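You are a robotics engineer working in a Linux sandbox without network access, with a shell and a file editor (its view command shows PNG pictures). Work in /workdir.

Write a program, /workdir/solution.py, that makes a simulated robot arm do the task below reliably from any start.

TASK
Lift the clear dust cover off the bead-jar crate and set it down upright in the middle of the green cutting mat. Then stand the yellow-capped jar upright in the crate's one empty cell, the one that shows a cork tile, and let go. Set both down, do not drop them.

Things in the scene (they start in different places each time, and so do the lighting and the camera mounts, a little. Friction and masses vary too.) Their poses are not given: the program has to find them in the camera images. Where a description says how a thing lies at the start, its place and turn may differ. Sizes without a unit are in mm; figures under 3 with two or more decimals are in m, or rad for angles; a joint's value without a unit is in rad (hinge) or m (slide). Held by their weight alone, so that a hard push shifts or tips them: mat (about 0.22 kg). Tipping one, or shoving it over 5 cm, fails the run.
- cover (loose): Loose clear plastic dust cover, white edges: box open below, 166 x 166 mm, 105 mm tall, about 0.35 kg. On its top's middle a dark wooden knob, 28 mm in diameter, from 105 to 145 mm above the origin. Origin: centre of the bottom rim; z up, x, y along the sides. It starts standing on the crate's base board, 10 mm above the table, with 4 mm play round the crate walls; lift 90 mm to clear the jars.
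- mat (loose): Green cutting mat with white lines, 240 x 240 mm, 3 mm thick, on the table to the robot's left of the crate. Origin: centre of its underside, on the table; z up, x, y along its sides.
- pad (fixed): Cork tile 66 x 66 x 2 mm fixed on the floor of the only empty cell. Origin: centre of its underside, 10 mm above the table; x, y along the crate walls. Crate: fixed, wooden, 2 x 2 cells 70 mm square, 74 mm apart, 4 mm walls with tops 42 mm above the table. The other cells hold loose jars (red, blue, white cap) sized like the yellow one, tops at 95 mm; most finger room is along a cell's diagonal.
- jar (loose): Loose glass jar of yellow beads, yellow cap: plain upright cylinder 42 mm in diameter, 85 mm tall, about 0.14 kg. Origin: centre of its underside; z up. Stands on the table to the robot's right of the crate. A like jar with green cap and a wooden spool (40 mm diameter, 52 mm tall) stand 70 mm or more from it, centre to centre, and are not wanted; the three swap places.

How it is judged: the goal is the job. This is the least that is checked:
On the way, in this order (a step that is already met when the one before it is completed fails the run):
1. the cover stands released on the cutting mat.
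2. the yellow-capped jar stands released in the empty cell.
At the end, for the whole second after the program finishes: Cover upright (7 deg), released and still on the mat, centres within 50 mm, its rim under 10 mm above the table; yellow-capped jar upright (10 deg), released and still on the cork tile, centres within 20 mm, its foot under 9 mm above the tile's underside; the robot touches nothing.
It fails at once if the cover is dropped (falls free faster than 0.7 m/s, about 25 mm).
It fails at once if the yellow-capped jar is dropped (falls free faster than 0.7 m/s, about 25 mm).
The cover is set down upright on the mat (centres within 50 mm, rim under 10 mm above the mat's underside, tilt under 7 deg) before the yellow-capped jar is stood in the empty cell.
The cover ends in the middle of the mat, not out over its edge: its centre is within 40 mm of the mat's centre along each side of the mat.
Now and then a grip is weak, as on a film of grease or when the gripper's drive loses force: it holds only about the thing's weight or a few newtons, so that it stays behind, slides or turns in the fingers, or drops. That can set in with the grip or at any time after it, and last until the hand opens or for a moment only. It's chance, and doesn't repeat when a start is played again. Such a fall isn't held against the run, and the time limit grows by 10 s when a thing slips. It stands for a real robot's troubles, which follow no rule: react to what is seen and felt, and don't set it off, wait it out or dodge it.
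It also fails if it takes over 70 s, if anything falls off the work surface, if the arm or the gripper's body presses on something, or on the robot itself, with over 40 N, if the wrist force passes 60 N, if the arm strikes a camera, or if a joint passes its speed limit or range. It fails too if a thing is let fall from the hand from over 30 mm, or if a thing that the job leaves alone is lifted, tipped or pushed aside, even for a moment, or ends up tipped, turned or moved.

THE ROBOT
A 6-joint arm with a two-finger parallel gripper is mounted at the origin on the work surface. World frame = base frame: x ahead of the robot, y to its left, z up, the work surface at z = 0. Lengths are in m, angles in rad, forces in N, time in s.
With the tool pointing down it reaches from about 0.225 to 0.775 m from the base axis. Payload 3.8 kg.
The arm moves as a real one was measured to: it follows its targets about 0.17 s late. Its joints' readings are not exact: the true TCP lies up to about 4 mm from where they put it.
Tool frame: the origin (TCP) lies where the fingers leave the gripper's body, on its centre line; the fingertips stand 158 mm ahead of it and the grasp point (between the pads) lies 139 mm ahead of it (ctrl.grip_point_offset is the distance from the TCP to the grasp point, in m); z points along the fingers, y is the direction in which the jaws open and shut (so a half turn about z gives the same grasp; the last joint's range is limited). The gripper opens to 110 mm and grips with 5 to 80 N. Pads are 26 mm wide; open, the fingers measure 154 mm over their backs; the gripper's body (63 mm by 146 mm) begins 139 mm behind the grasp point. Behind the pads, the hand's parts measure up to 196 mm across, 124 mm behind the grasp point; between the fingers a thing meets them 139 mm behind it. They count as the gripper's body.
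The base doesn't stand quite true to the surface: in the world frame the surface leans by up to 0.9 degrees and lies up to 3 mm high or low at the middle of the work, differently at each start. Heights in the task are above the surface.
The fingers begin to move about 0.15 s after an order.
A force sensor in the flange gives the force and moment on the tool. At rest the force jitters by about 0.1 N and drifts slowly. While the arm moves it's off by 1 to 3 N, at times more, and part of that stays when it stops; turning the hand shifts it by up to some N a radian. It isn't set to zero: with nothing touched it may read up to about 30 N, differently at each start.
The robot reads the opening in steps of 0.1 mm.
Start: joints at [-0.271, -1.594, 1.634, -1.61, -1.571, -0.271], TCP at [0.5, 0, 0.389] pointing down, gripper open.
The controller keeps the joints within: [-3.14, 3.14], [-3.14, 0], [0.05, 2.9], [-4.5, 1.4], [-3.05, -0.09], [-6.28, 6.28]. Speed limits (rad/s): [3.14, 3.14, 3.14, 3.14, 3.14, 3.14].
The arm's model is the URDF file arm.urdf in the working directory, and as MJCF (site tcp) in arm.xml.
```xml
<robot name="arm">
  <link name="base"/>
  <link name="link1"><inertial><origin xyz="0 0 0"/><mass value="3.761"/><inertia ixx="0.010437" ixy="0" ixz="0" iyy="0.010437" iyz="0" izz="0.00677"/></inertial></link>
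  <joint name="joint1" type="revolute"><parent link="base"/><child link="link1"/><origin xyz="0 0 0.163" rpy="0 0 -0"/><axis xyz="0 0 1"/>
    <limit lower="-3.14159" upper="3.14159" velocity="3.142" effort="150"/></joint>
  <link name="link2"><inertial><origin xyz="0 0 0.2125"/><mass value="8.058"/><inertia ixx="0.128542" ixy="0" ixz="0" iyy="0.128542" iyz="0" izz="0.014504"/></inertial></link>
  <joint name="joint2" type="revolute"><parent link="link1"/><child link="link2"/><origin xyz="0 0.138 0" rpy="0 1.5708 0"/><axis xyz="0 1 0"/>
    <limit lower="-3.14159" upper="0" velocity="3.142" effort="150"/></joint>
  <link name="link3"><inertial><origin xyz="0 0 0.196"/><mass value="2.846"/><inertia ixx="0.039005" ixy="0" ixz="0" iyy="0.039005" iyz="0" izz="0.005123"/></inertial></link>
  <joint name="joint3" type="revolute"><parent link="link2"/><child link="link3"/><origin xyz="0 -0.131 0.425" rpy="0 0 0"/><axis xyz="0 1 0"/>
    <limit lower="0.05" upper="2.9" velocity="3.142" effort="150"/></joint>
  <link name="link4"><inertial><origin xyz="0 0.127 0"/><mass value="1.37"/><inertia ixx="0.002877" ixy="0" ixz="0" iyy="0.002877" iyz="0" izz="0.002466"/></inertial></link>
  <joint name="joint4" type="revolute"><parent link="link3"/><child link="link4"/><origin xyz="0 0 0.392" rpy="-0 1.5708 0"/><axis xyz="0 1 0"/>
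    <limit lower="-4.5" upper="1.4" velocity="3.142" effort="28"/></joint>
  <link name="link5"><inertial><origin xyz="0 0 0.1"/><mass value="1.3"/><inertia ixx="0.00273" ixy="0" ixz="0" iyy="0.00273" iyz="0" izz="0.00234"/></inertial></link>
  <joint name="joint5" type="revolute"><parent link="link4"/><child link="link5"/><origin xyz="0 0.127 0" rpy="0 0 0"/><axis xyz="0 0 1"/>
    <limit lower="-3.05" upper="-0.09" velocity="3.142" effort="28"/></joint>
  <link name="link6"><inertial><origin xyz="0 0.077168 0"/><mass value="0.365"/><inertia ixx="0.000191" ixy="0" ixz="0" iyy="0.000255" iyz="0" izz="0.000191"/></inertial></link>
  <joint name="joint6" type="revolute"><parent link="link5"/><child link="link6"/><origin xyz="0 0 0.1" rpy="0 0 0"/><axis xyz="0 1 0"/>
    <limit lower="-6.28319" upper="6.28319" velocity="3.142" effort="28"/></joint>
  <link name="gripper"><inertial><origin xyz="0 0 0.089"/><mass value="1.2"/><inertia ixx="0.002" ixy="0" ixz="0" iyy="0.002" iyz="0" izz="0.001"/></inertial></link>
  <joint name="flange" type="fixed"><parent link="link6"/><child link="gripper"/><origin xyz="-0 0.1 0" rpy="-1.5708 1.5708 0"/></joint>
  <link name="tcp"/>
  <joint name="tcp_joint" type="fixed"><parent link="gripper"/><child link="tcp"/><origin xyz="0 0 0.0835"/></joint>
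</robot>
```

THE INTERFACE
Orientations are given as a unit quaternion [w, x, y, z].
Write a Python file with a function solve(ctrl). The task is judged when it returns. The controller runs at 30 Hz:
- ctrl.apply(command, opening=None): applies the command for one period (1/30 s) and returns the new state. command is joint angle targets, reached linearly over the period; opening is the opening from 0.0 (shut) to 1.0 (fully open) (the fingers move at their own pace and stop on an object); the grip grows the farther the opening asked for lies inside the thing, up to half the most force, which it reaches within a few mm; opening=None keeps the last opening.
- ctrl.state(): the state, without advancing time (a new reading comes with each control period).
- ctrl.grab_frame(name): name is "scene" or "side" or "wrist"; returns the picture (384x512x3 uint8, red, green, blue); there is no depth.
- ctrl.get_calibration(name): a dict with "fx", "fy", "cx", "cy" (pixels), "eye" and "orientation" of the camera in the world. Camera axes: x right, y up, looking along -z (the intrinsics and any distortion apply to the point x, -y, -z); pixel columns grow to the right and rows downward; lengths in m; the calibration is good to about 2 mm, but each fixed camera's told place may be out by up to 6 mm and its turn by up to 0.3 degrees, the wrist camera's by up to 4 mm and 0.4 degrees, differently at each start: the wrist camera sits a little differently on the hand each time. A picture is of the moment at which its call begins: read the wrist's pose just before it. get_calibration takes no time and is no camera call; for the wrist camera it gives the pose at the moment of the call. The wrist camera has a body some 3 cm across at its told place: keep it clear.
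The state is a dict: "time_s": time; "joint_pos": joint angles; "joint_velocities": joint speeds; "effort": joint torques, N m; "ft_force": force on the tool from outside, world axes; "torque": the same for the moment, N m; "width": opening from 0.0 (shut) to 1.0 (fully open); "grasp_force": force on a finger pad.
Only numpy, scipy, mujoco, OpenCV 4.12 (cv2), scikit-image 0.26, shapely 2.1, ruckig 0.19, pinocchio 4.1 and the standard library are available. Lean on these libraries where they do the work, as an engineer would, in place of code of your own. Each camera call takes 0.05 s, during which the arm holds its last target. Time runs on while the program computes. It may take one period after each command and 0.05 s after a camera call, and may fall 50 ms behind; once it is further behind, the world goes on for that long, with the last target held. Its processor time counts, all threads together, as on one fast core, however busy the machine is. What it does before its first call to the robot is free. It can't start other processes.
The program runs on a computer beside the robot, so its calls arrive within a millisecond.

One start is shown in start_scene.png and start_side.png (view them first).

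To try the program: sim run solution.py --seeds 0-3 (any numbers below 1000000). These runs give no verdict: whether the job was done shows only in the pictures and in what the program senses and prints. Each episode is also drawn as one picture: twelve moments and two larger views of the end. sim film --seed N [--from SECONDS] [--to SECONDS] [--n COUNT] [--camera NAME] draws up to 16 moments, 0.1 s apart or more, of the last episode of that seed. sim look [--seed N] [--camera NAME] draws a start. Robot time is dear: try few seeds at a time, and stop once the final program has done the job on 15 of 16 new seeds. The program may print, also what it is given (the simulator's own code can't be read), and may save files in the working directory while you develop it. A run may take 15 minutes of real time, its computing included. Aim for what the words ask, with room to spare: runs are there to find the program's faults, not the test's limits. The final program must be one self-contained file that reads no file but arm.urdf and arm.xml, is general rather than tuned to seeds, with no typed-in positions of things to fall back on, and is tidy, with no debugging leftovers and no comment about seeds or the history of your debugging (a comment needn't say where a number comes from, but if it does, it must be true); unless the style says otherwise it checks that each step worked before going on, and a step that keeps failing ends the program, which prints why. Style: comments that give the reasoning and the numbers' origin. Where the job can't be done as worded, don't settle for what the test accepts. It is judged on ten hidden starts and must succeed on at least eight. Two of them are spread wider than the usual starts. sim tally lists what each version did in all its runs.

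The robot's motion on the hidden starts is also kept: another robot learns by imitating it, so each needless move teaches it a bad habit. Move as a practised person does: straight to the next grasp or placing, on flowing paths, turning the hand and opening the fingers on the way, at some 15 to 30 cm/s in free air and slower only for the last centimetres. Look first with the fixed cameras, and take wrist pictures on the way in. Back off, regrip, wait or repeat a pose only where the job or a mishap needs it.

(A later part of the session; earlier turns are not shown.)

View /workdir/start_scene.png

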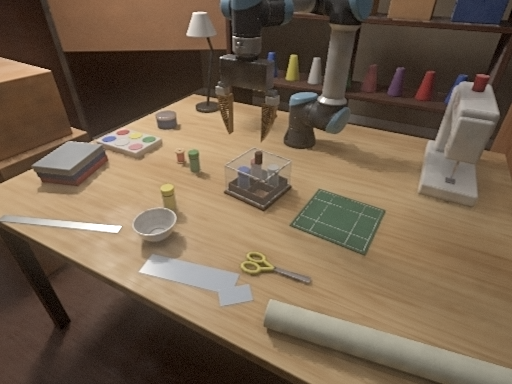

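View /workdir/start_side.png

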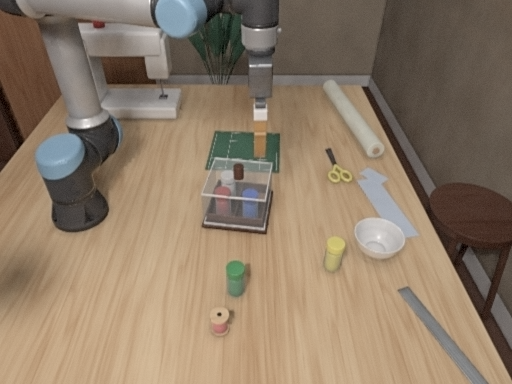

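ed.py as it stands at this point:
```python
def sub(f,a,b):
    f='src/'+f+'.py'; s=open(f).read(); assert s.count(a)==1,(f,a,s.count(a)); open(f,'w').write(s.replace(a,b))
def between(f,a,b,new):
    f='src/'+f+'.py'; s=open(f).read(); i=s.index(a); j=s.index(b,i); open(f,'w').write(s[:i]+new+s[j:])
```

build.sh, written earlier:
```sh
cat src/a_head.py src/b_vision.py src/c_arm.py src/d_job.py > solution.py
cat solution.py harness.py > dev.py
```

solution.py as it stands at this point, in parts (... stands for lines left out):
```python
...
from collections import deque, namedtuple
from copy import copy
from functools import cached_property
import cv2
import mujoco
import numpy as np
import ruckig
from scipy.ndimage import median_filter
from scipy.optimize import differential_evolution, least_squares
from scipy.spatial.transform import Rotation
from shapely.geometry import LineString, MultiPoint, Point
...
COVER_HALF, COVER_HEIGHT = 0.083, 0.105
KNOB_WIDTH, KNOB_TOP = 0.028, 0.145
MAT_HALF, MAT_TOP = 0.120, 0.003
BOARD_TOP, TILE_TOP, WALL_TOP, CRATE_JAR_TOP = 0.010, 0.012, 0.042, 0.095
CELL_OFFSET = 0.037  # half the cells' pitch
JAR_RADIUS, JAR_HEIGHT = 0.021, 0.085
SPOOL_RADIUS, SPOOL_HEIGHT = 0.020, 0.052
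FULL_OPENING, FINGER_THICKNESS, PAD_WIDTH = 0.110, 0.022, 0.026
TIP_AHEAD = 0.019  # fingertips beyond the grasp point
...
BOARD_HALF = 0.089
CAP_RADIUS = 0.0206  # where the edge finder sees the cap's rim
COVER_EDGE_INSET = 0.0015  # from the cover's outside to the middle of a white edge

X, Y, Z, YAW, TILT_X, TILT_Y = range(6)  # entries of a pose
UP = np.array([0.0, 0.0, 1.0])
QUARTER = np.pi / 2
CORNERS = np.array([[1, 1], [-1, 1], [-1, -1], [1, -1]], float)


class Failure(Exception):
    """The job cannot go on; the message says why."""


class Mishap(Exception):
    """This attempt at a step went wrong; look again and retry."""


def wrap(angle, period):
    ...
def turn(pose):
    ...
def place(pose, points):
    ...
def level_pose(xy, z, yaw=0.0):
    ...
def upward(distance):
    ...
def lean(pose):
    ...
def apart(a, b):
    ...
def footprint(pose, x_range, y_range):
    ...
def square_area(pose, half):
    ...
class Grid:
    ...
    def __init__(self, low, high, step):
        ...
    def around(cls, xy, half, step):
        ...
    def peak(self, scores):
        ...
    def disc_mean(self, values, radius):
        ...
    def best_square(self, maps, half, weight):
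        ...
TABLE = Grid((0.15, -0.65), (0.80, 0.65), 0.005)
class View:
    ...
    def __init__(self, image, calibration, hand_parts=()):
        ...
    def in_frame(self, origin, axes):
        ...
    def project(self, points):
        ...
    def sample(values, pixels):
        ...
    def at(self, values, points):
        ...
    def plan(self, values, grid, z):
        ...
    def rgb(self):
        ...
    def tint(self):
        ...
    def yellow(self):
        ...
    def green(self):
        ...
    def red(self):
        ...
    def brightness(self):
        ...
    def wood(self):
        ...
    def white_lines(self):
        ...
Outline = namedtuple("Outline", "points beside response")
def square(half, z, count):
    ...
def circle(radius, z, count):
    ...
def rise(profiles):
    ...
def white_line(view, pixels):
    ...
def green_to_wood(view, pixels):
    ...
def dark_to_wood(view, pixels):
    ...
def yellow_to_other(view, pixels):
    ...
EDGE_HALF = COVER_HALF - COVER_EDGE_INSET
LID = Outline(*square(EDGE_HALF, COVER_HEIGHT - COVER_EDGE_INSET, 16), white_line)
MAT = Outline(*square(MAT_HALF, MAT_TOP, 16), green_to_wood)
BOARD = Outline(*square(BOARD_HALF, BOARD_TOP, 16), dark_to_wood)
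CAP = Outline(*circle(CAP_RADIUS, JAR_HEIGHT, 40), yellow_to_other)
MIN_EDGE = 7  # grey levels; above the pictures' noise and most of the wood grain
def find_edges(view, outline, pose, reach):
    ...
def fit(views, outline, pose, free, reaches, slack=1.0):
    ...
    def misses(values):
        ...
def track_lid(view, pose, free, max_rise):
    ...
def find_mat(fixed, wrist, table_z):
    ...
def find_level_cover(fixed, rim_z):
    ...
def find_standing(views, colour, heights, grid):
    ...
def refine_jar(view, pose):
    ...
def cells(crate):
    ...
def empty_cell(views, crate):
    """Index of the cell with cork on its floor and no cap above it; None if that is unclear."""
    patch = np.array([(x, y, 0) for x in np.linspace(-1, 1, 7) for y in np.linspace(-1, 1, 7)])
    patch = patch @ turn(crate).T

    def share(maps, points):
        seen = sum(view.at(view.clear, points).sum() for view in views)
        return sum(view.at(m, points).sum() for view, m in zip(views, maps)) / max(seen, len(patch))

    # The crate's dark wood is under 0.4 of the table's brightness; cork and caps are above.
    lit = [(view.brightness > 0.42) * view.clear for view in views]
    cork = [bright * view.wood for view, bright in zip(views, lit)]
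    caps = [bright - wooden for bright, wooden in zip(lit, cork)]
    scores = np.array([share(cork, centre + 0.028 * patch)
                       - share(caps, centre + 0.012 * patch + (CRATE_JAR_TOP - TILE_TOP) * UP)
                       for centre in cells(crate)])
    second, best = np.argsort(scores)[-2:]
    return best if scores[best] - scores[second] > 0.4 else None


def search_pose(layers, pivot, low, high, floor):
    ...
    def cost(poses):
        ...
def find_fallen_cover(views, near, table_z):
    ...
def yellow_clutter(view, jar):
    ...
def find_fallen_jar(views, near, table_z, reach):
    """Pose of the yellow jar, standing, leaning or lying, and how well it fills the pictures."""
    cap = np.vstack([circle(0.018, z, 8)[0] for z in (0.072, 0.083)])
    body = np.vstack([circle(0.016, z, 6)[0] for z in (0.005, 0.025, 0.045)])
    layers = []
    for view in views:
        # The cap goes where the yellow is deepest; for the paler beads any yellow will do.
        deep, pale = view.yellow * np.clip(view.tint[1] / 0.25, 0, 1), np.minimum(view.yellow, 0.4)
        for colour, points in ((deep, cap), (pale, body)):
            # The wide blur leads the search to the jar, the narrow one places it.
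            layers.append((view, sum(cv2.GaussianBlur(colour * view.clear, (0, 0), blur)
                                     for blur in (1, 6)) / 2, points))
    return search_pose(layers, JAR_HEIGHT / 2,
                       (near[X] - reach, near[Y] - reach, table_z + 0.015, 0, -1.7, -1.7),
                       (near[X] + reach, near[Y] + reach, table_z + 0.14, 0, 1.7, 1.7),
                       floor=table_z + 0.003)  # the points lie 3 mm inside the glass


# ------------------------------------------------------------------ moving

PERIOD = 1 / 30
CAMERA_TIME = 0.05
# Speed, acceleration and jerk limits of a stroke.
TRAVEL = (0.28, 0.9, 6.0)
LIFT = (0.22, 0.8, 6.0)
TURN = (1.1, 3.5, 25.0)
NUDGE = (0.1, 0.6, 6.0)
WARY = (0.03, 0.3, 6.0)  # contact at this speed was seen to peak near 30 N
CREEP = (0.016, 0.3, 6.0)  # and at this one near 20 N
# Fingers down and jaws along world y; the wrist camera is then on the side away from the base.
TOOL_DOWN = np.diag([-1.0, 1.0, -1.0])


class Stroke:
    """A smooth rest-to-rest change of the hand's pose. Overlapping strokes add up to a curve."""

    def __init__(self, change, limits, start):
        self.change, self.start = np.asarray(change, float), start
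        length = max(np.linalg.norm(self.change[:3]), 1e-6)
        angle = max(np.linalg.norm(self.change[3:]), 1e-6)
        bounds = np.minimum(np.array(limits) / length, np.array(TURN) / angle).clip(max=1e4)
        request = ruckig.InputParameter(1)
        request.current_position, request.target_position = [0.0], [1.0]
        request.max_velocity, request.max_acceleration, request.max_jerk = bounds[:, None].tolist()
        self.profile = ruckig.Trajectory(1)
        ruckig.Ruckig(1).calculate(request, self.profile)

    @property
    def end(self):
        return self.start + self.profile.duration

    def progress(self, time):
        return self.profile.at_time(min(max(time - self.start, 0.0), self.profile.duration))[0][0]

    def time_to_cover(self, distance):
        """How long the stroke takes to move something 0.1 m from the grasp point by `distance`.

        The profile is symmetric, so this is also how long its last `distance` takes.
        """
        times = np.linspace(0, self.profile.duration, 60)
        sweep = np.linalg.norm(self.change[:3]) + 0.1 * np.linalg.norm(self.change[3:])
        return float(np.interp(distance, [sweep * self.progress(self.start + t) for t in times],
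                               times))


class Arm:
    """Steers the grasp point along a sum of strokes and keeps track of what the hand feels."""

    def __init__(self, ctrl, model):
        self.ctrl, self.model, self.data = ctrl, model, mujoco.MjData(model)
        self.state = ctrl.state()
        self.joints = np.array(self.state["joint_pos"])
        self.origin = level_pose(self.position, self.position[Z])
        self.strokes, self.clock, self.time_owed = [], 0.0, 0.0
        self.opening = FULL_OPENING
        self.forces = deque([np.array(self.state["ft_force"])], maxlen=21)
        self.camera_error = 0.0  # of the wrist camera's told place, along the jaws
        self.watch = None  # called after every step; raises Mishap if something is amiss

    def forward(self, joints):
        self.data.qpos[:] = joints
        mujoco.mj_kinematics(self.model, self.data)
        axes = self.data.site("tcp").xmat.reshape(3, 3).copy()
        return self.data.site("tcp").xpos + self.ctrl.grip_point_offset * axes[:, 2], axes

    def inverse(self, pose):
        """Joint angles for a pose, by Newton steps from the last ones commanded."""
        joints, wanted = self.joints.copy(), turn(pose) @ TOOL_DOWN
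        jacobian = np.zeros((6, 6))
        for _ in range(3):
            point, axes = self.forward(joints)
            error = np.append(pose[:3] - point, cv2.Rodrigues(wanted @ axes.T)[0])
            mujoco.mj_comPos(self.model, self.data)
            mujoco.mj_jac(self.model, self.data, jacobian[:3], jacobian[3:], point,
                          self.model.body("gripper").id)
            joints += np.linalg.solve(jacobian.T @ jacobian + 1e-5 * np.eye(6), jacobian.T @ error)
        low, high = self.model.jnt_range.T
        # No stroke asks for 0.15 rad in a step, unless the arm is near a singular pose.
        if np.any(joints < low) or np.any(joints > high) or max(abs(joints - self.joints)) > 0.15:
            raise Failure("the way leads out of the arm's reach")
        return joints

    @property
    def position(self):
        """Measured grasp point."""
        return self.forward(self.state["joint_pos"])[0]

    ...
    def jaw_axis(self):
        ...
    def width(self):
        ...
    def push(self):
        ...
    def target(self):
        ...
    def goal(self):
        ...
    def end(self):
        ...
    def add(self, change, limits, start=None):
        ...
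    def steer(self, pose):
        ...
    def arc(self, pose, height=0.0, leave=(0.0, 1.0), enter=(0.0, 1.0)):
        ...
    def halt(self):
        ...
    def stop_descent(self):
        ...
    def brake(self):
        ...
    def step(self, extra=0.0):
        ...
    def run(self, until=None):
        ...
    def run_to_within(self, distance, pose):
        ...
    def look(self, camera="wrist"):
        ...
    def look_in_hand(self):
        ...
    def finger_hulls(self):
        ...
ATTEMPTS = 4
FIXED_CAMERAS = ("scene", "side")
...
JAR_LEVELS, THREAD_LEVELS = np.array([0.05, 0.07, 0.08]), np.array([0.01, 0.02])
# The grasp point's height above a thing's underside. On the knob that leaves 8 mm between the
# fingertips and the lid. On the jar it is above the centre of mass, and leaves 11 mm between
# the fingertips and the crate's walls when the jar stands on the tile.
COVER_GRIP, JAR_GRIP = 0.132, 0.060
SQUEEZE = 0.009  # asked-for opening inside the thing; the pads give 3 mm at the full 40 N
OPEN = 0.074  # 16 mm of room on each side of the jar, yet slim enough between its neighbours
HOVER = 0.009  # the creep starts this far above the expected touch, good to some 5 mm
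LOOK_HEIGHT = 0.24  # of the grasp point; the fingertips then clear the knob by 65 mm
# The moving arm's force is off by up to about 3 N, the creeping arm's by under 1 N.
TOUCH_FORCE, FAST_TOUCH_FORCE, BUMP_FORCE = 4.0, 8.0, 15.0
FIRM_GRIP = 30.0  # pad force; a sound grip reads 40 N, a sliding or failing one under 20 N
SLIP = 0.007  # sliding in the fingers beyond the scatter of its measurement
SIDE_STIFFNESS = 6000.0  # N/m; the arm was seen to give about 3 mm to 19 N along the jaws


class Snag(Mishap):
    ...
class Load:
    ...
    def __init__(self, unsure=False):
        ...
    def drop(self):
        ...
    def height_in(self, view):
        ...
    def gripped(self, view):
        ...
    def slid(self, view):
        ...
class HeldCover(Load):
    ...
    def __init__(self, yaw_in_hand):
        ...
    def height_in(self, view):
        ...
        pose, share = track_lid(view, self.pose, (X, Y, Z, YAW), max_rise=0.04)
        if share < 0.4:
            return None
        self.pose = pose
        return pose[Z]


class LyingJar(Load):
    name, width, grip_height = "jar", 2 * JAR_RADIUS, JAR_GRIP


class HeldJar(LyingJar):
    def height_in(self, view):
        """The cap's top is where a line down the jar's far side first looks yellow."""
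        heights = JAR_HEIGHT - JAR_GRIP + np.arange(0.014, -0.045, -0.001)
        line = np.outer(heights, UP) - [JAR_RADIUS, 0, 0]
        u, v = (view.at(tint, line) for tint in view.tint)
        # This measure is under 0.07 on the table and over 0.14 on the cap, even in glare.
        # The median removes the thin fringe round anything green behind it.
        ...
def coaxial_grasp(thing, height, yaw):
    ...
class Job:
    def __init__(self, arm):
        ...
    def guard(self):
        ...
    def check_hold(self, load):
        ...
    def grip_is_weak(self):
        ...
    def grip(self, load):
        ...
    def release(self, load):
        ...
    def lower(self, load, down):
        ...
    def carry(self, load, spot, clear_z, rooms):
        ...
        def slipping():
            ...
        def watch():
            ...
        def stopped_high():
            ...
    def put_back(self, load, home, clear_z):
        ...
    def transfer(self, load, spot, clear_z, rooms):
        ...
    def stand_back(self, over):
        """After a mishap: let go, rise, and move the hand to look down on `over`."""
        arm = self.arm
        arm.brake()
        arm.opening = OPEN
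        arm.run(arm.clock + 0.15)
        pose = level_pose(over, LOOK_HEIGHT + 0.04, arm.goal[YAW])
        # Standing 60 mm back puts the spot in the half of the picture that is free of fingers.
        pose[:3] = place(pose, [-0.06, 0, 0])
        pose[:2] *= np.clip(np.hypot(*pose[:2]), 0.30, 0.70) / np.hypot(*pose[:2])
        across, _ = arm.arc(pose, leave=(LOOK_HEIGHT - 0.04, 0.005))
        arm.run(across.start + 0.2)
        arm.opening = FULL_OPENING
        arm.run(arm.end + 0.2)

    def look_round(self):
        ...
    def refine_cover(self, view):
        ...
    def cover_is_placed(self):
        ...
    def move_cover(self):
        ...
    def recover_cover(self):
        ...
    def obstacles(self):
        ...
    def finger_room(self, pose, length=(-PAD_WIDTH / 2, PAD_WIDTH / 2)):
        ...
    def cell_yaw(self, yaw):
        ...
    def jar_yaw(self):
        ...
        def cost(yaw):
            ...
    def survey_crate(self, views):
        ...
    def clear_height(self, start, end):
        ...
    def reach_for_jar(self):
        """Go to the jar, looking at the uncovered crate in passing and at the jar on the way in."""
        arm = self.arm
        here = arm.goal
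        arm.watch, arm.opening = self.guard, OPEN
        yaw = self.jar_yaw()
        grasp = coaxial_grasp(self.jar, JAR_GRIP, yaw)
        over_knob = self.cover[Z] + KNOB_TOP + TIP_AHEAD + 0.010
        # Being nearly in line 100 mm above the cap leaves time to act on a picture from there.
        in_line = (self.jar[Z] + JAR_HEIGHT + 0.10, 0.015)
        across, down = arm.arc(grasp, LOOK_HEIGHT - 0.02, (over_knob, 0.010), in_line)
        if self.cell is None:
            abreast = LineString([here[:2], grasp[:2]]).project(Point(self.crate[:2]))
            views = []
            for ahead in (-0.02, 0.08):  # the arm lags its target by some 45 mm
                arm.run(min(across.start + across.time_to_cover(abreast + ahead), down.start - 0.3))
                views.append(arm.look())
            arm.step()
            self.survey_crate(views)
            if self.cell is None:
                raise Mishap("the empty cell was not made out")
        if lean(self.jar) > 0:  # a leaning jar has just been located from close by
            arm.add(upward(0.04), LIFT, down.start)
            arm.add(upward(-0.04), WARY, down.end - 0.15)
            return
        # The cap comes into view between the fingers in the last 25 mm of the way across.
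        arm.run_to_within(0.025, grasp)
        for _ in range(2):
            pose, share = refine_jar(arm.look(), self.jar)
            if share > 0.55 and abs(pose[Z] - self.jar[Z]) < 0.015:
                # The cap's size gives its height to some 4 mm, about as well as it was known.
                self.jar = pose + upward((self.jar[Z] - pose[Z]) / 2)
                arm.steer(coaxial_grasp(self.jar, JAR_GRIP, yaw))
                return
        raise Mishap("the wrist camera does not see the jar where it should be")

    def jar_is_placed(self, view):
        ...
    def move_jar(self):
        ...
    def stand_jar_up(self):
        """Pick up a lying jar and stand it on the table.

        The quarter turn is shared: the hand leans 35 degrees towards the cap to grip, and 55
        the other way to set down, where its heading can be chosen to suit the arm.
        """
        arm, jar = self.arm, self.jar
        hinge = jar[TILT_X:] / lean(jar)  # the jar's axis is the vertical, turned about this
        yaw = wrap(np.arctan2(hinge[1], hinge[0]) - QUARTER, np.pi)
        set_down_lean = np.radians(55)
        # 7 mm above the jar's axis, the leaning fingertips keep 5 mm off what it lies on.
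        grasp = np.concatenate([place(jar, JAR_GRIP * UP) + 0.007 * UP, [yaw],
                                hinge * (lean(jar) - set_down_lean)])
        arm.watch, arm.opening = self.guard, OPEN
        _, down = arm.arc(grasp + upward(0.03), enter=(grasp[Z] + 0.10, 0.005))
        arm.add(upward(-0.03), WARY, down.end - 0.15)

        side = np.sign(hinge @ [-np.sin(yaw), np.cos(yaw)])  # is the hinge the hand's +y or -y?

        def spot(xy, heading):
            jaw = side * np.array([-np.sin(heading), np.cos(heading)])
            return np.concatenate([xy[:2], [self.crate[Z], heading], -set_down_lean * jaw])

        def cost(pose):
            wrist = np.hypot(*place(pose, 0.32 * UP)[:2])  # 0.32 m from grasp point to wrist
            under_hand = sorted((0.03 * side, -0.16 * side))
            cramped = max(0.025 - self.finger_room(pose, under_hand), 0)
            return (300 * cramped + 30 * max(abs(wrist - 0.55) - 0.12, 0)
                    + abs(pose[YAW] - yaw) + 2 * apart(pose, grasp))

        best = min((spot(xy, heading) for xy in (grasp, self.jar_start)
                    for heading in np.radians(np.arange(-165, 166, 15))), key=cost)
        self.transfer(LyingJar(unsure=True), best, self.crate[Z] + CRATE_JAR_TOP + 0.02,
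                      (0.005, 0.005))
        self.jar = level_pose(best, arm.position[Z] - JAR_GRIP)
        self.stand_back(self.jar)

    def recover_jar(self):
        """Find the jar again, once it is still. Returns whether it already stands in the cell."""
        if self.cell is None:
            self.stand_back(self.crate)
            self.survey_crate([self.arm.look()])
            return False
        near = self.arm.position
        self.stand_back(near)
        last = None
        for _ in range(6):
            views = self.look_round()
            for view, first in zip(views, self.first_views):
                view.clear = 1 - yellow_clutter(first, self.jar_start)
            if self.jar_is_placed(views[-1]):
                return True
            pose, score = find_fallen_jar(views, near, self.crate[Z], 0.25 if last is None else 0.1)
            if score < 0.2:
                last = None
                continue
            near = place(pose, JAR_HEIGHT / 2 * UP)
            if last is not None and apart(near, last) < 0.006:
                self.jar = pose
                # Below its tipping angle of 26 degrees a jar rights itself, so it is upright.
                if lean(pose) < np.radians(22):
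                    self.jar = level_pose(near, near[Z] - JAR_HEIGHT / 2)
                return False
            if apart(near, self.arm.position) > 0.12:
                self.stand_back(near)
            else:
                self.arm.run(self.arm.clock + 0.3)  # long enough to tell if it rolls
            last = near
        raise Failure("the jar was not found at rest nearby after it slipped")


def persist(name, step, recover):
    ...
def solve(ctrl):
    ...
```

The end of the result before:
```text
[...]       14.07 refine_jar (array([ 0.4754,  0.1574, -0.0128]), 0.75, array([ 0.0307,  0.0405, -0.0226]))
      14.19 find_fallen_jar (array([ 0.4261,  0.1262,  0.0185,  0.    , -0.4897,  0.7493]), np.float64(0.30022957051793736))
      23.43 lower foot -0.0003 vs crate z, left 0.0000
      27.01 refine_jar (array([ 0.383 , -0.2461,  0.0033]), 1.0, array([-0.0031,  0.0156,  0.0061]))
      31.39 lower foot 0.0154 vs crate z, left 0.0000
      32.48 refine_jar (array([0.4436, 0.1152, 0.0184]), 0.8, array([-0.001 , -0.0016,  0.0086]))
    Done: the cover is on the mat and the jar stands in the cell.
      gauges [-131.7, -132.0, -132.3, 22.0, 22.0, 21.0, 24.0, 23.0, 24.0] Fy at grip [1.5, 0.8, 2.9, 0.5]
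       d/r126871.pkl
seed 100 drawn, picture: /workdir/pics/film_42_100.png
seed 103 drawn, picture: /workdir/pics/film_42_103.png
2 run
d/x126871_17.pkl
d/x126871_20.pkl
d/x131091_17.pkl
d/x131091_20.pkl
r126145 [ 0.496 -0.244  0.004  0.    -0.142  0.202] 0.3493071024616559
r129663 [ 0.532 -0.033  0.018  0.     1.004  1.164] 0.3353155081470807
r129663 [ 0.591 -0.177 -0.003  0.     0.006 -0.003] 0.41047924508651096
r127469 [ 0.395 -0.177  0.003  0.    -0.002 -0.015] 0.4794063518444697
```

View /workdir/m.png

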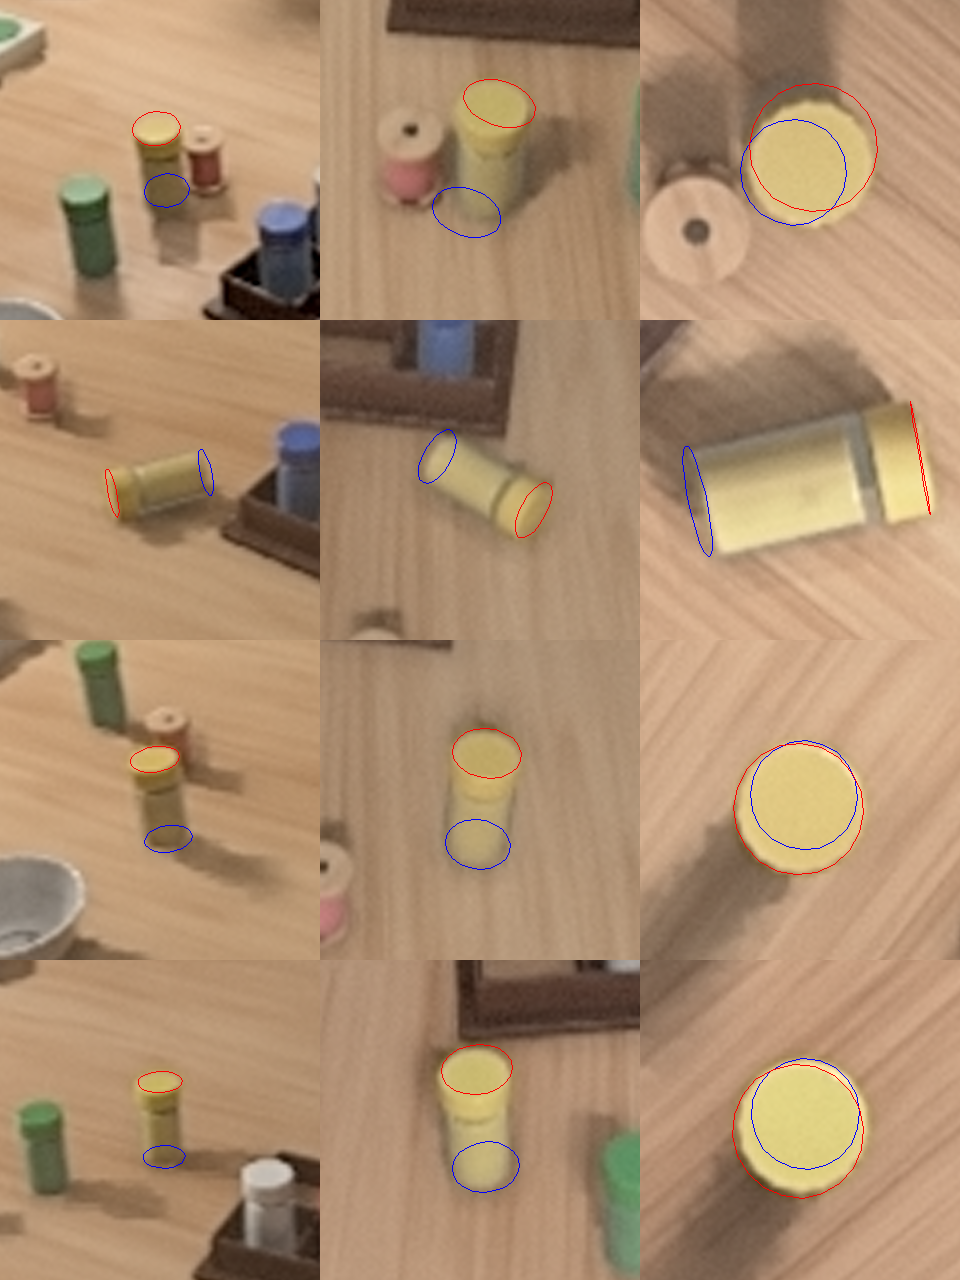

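```bash
cd /workdir; python - <<'E'
from ed import *
j='d_job'; v='b_vision'; a='c_arm'
sub(j,'LOOK_HEIGHT = 0.24  # of the grasp point; the fingertips then clear the knob by 65 mm\n','''# Heights of the grasp point. The first clears the knob on the mat by 50 mm; from the second
# the wrist camera overlooks some 0.6 m of table.
PASS_HEIGHT, SURVEY_HEIGHT = 0.22, 0.28
''')
sub(j,'LOOK_HEIGHT + 0.04','SURVEY_HEIGHT');sub(j,'LOOK_HEIGHT - 0.04','PASS_HEIGHT - 0.02');sub(j,'LOOK_HEIGHT - 0.02','PASS_HEIGHT')
sub(j,'self.jar = level_pose(near, near[Z] - JAR_HEIGHT / 2)','self.jar = level_pose(place(pose, JAR_HEIGHT * UP), pose[Z])')
sub(j,'''        self.stand_back(self.jar)
''','''        self.stand_back(self.jar)
        self.jar, share = refine_jar(arm.look(), self.jar)
        if share < 0.5:
            raise Mishap("the jar is not seen standing where it was set down")
''')
between(a,"        # No stroke asks",'    @property\n    def position','''        if np.any(joints < low) or np.any(joints > high):
            raise Failure("the way leads out of the arm's reach")
        change = joints - self.joints
        return self.joints + change / max(abs(change).max() / MAX_JOINT_STEP, 1)

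''')
sub(a,'CAMERA_TIME = 0.05\n','CAMERA_TIME = 0.05\nMAX_JOINT_STEP = 0.09  # per period: 86 % of the joints\' speed limit\n')
sub(a,'contact at this speed was seen to peak near 30 N','a touch at this speed peaks at about 30 N or less')
sub(a,'and at this one near 20 N','and at this one at about 20 N')
sub(v,"# The crate's dark wood is under 0.4 of the table's brightness; cork and caps are above.","# Cork and caps are bright against the crate's dark wood.")
sub(j,'''class LyingJar(Load):
''','''class LyingJar(Load):
    """Gripped aslant, so there is no line along which to gauge it."""

''')
sub(j,'''class HeldJar(LyingJar):
''','''class HeldJar(Load):
    name, width, grip_height = "jar", 2 * JAR_RADIUS, JAR_GRIP

''')
sub('a_head','''

class Failure''','''

class Failure''')
E
sh build.sh; rm inj.txt; awk 'length>100{print FILENAME": "FNR}' solution.py; python -m pyflakes solution.py 2>&1 | head; wc -l solution.py; sim run solution.py --seeds 2000-2007
```

```text
solution.py: 616
1251 solution.py
seed 2000: ran (18.31 s, 0.09 s of it while the program computed)
  peaks (forces smoothed over 0.04 s; joint_speed as a share of its limit): {'wrist_N': 12.63, 'joint_speed': 0.28}
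  printed:
    Putting the jar back: the jar is slipping.
    Done: the cover is on the mat and the jar stands in the cell.
seed 2001: ran (15.36 s, 0.11 s of it while the program computed)
  peaks (forces smoothed over 0.04 s; joint_speed as a share of its limit): {'wrist_N': 16.88, 'joint_speed': 0.22}
  printed:
    Done: the cover is on the mat and the jar stands in the cell.
seed 2002: ran (14.22 s, 0.11 s of it while the program computed)
  peaks (forces smoothed over 0.04 s; joint_speed as a share of its limit): {'wrist_N': 22.52, 'joint_speed': 0.27}
  printed:
    Done: the cover is on the mat and the jar stands in the cell.
seed 2003: ran (16.67 s, 0.12 s of it while the program computed)
  peaks (forces smoothed over 0.04 s; joint_speed as a share of its limit): {'wrist_N': 16.05, 'joint_speed': 0.29}
  printed:
    Putting the jar back: the jar is slipping.
    Done: the cover is on the mat and the jar stands in the cell.
seed 2004: ran (1.52 s, 0.07 s of it while the program computed)
  peaks (forces smoothed over 0.04 s; joint_speed as a share of its limit): {'wrist_N': 0.04, 'joint_speed': 0.0}
  printed:
    Stopped: the yellow-capped jar was not found.
seed 2005: ran (13.84 s, 0.09 s of it while the program computed)
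  peaks (forces smoothed over 0.04 s; joint_speed as a share of its limit): {'wrist_N': 20.57, 'joint_speed': 0.21}
  printed:
    Done: the cover is on the mat and the jar stands in the cell.
seed 2006: ran (12.64 s, 0.09 s of it while the program computed)
  peaks (forces smoothed over 0.04 s; joint_speed as a share of its limit): {'wrist_N': 19.52, 'joint_speed': 0.32}
  printed:
    Done: the cover is on the mat and the jar stands in the cell.
seed 2007: ran (13.17 s, 0.08 s of it while the program computed)
  peaks (forces smoothed over 0.04 s; joint_speed as a share of its limit): {'wrist_N': 26.93, 'joint_speed': 0.2}
  printed:
    Done: the cover is on the mat and the jar stands in the cell.
seed 2000 drawn, picture: /workdir/pics/film_50_2000.png
seed 2001 drawn, picture: /workdir/pics/film_50_2001.png
seed 2002 drawn, picture: /workdir/pics/film_50_2002.png
seed 2003 drawn, picture: /workdir/pics/film_50_2003.png
seed 2005 drawn, picture: /workdir/pics/film_50_2005.png
seed 2006 drawn, picture: /workdir/pics/film_50_2006.png
seed 2007 drawn, picture: /workdir/pics/film_50_2007.png
8 run
```

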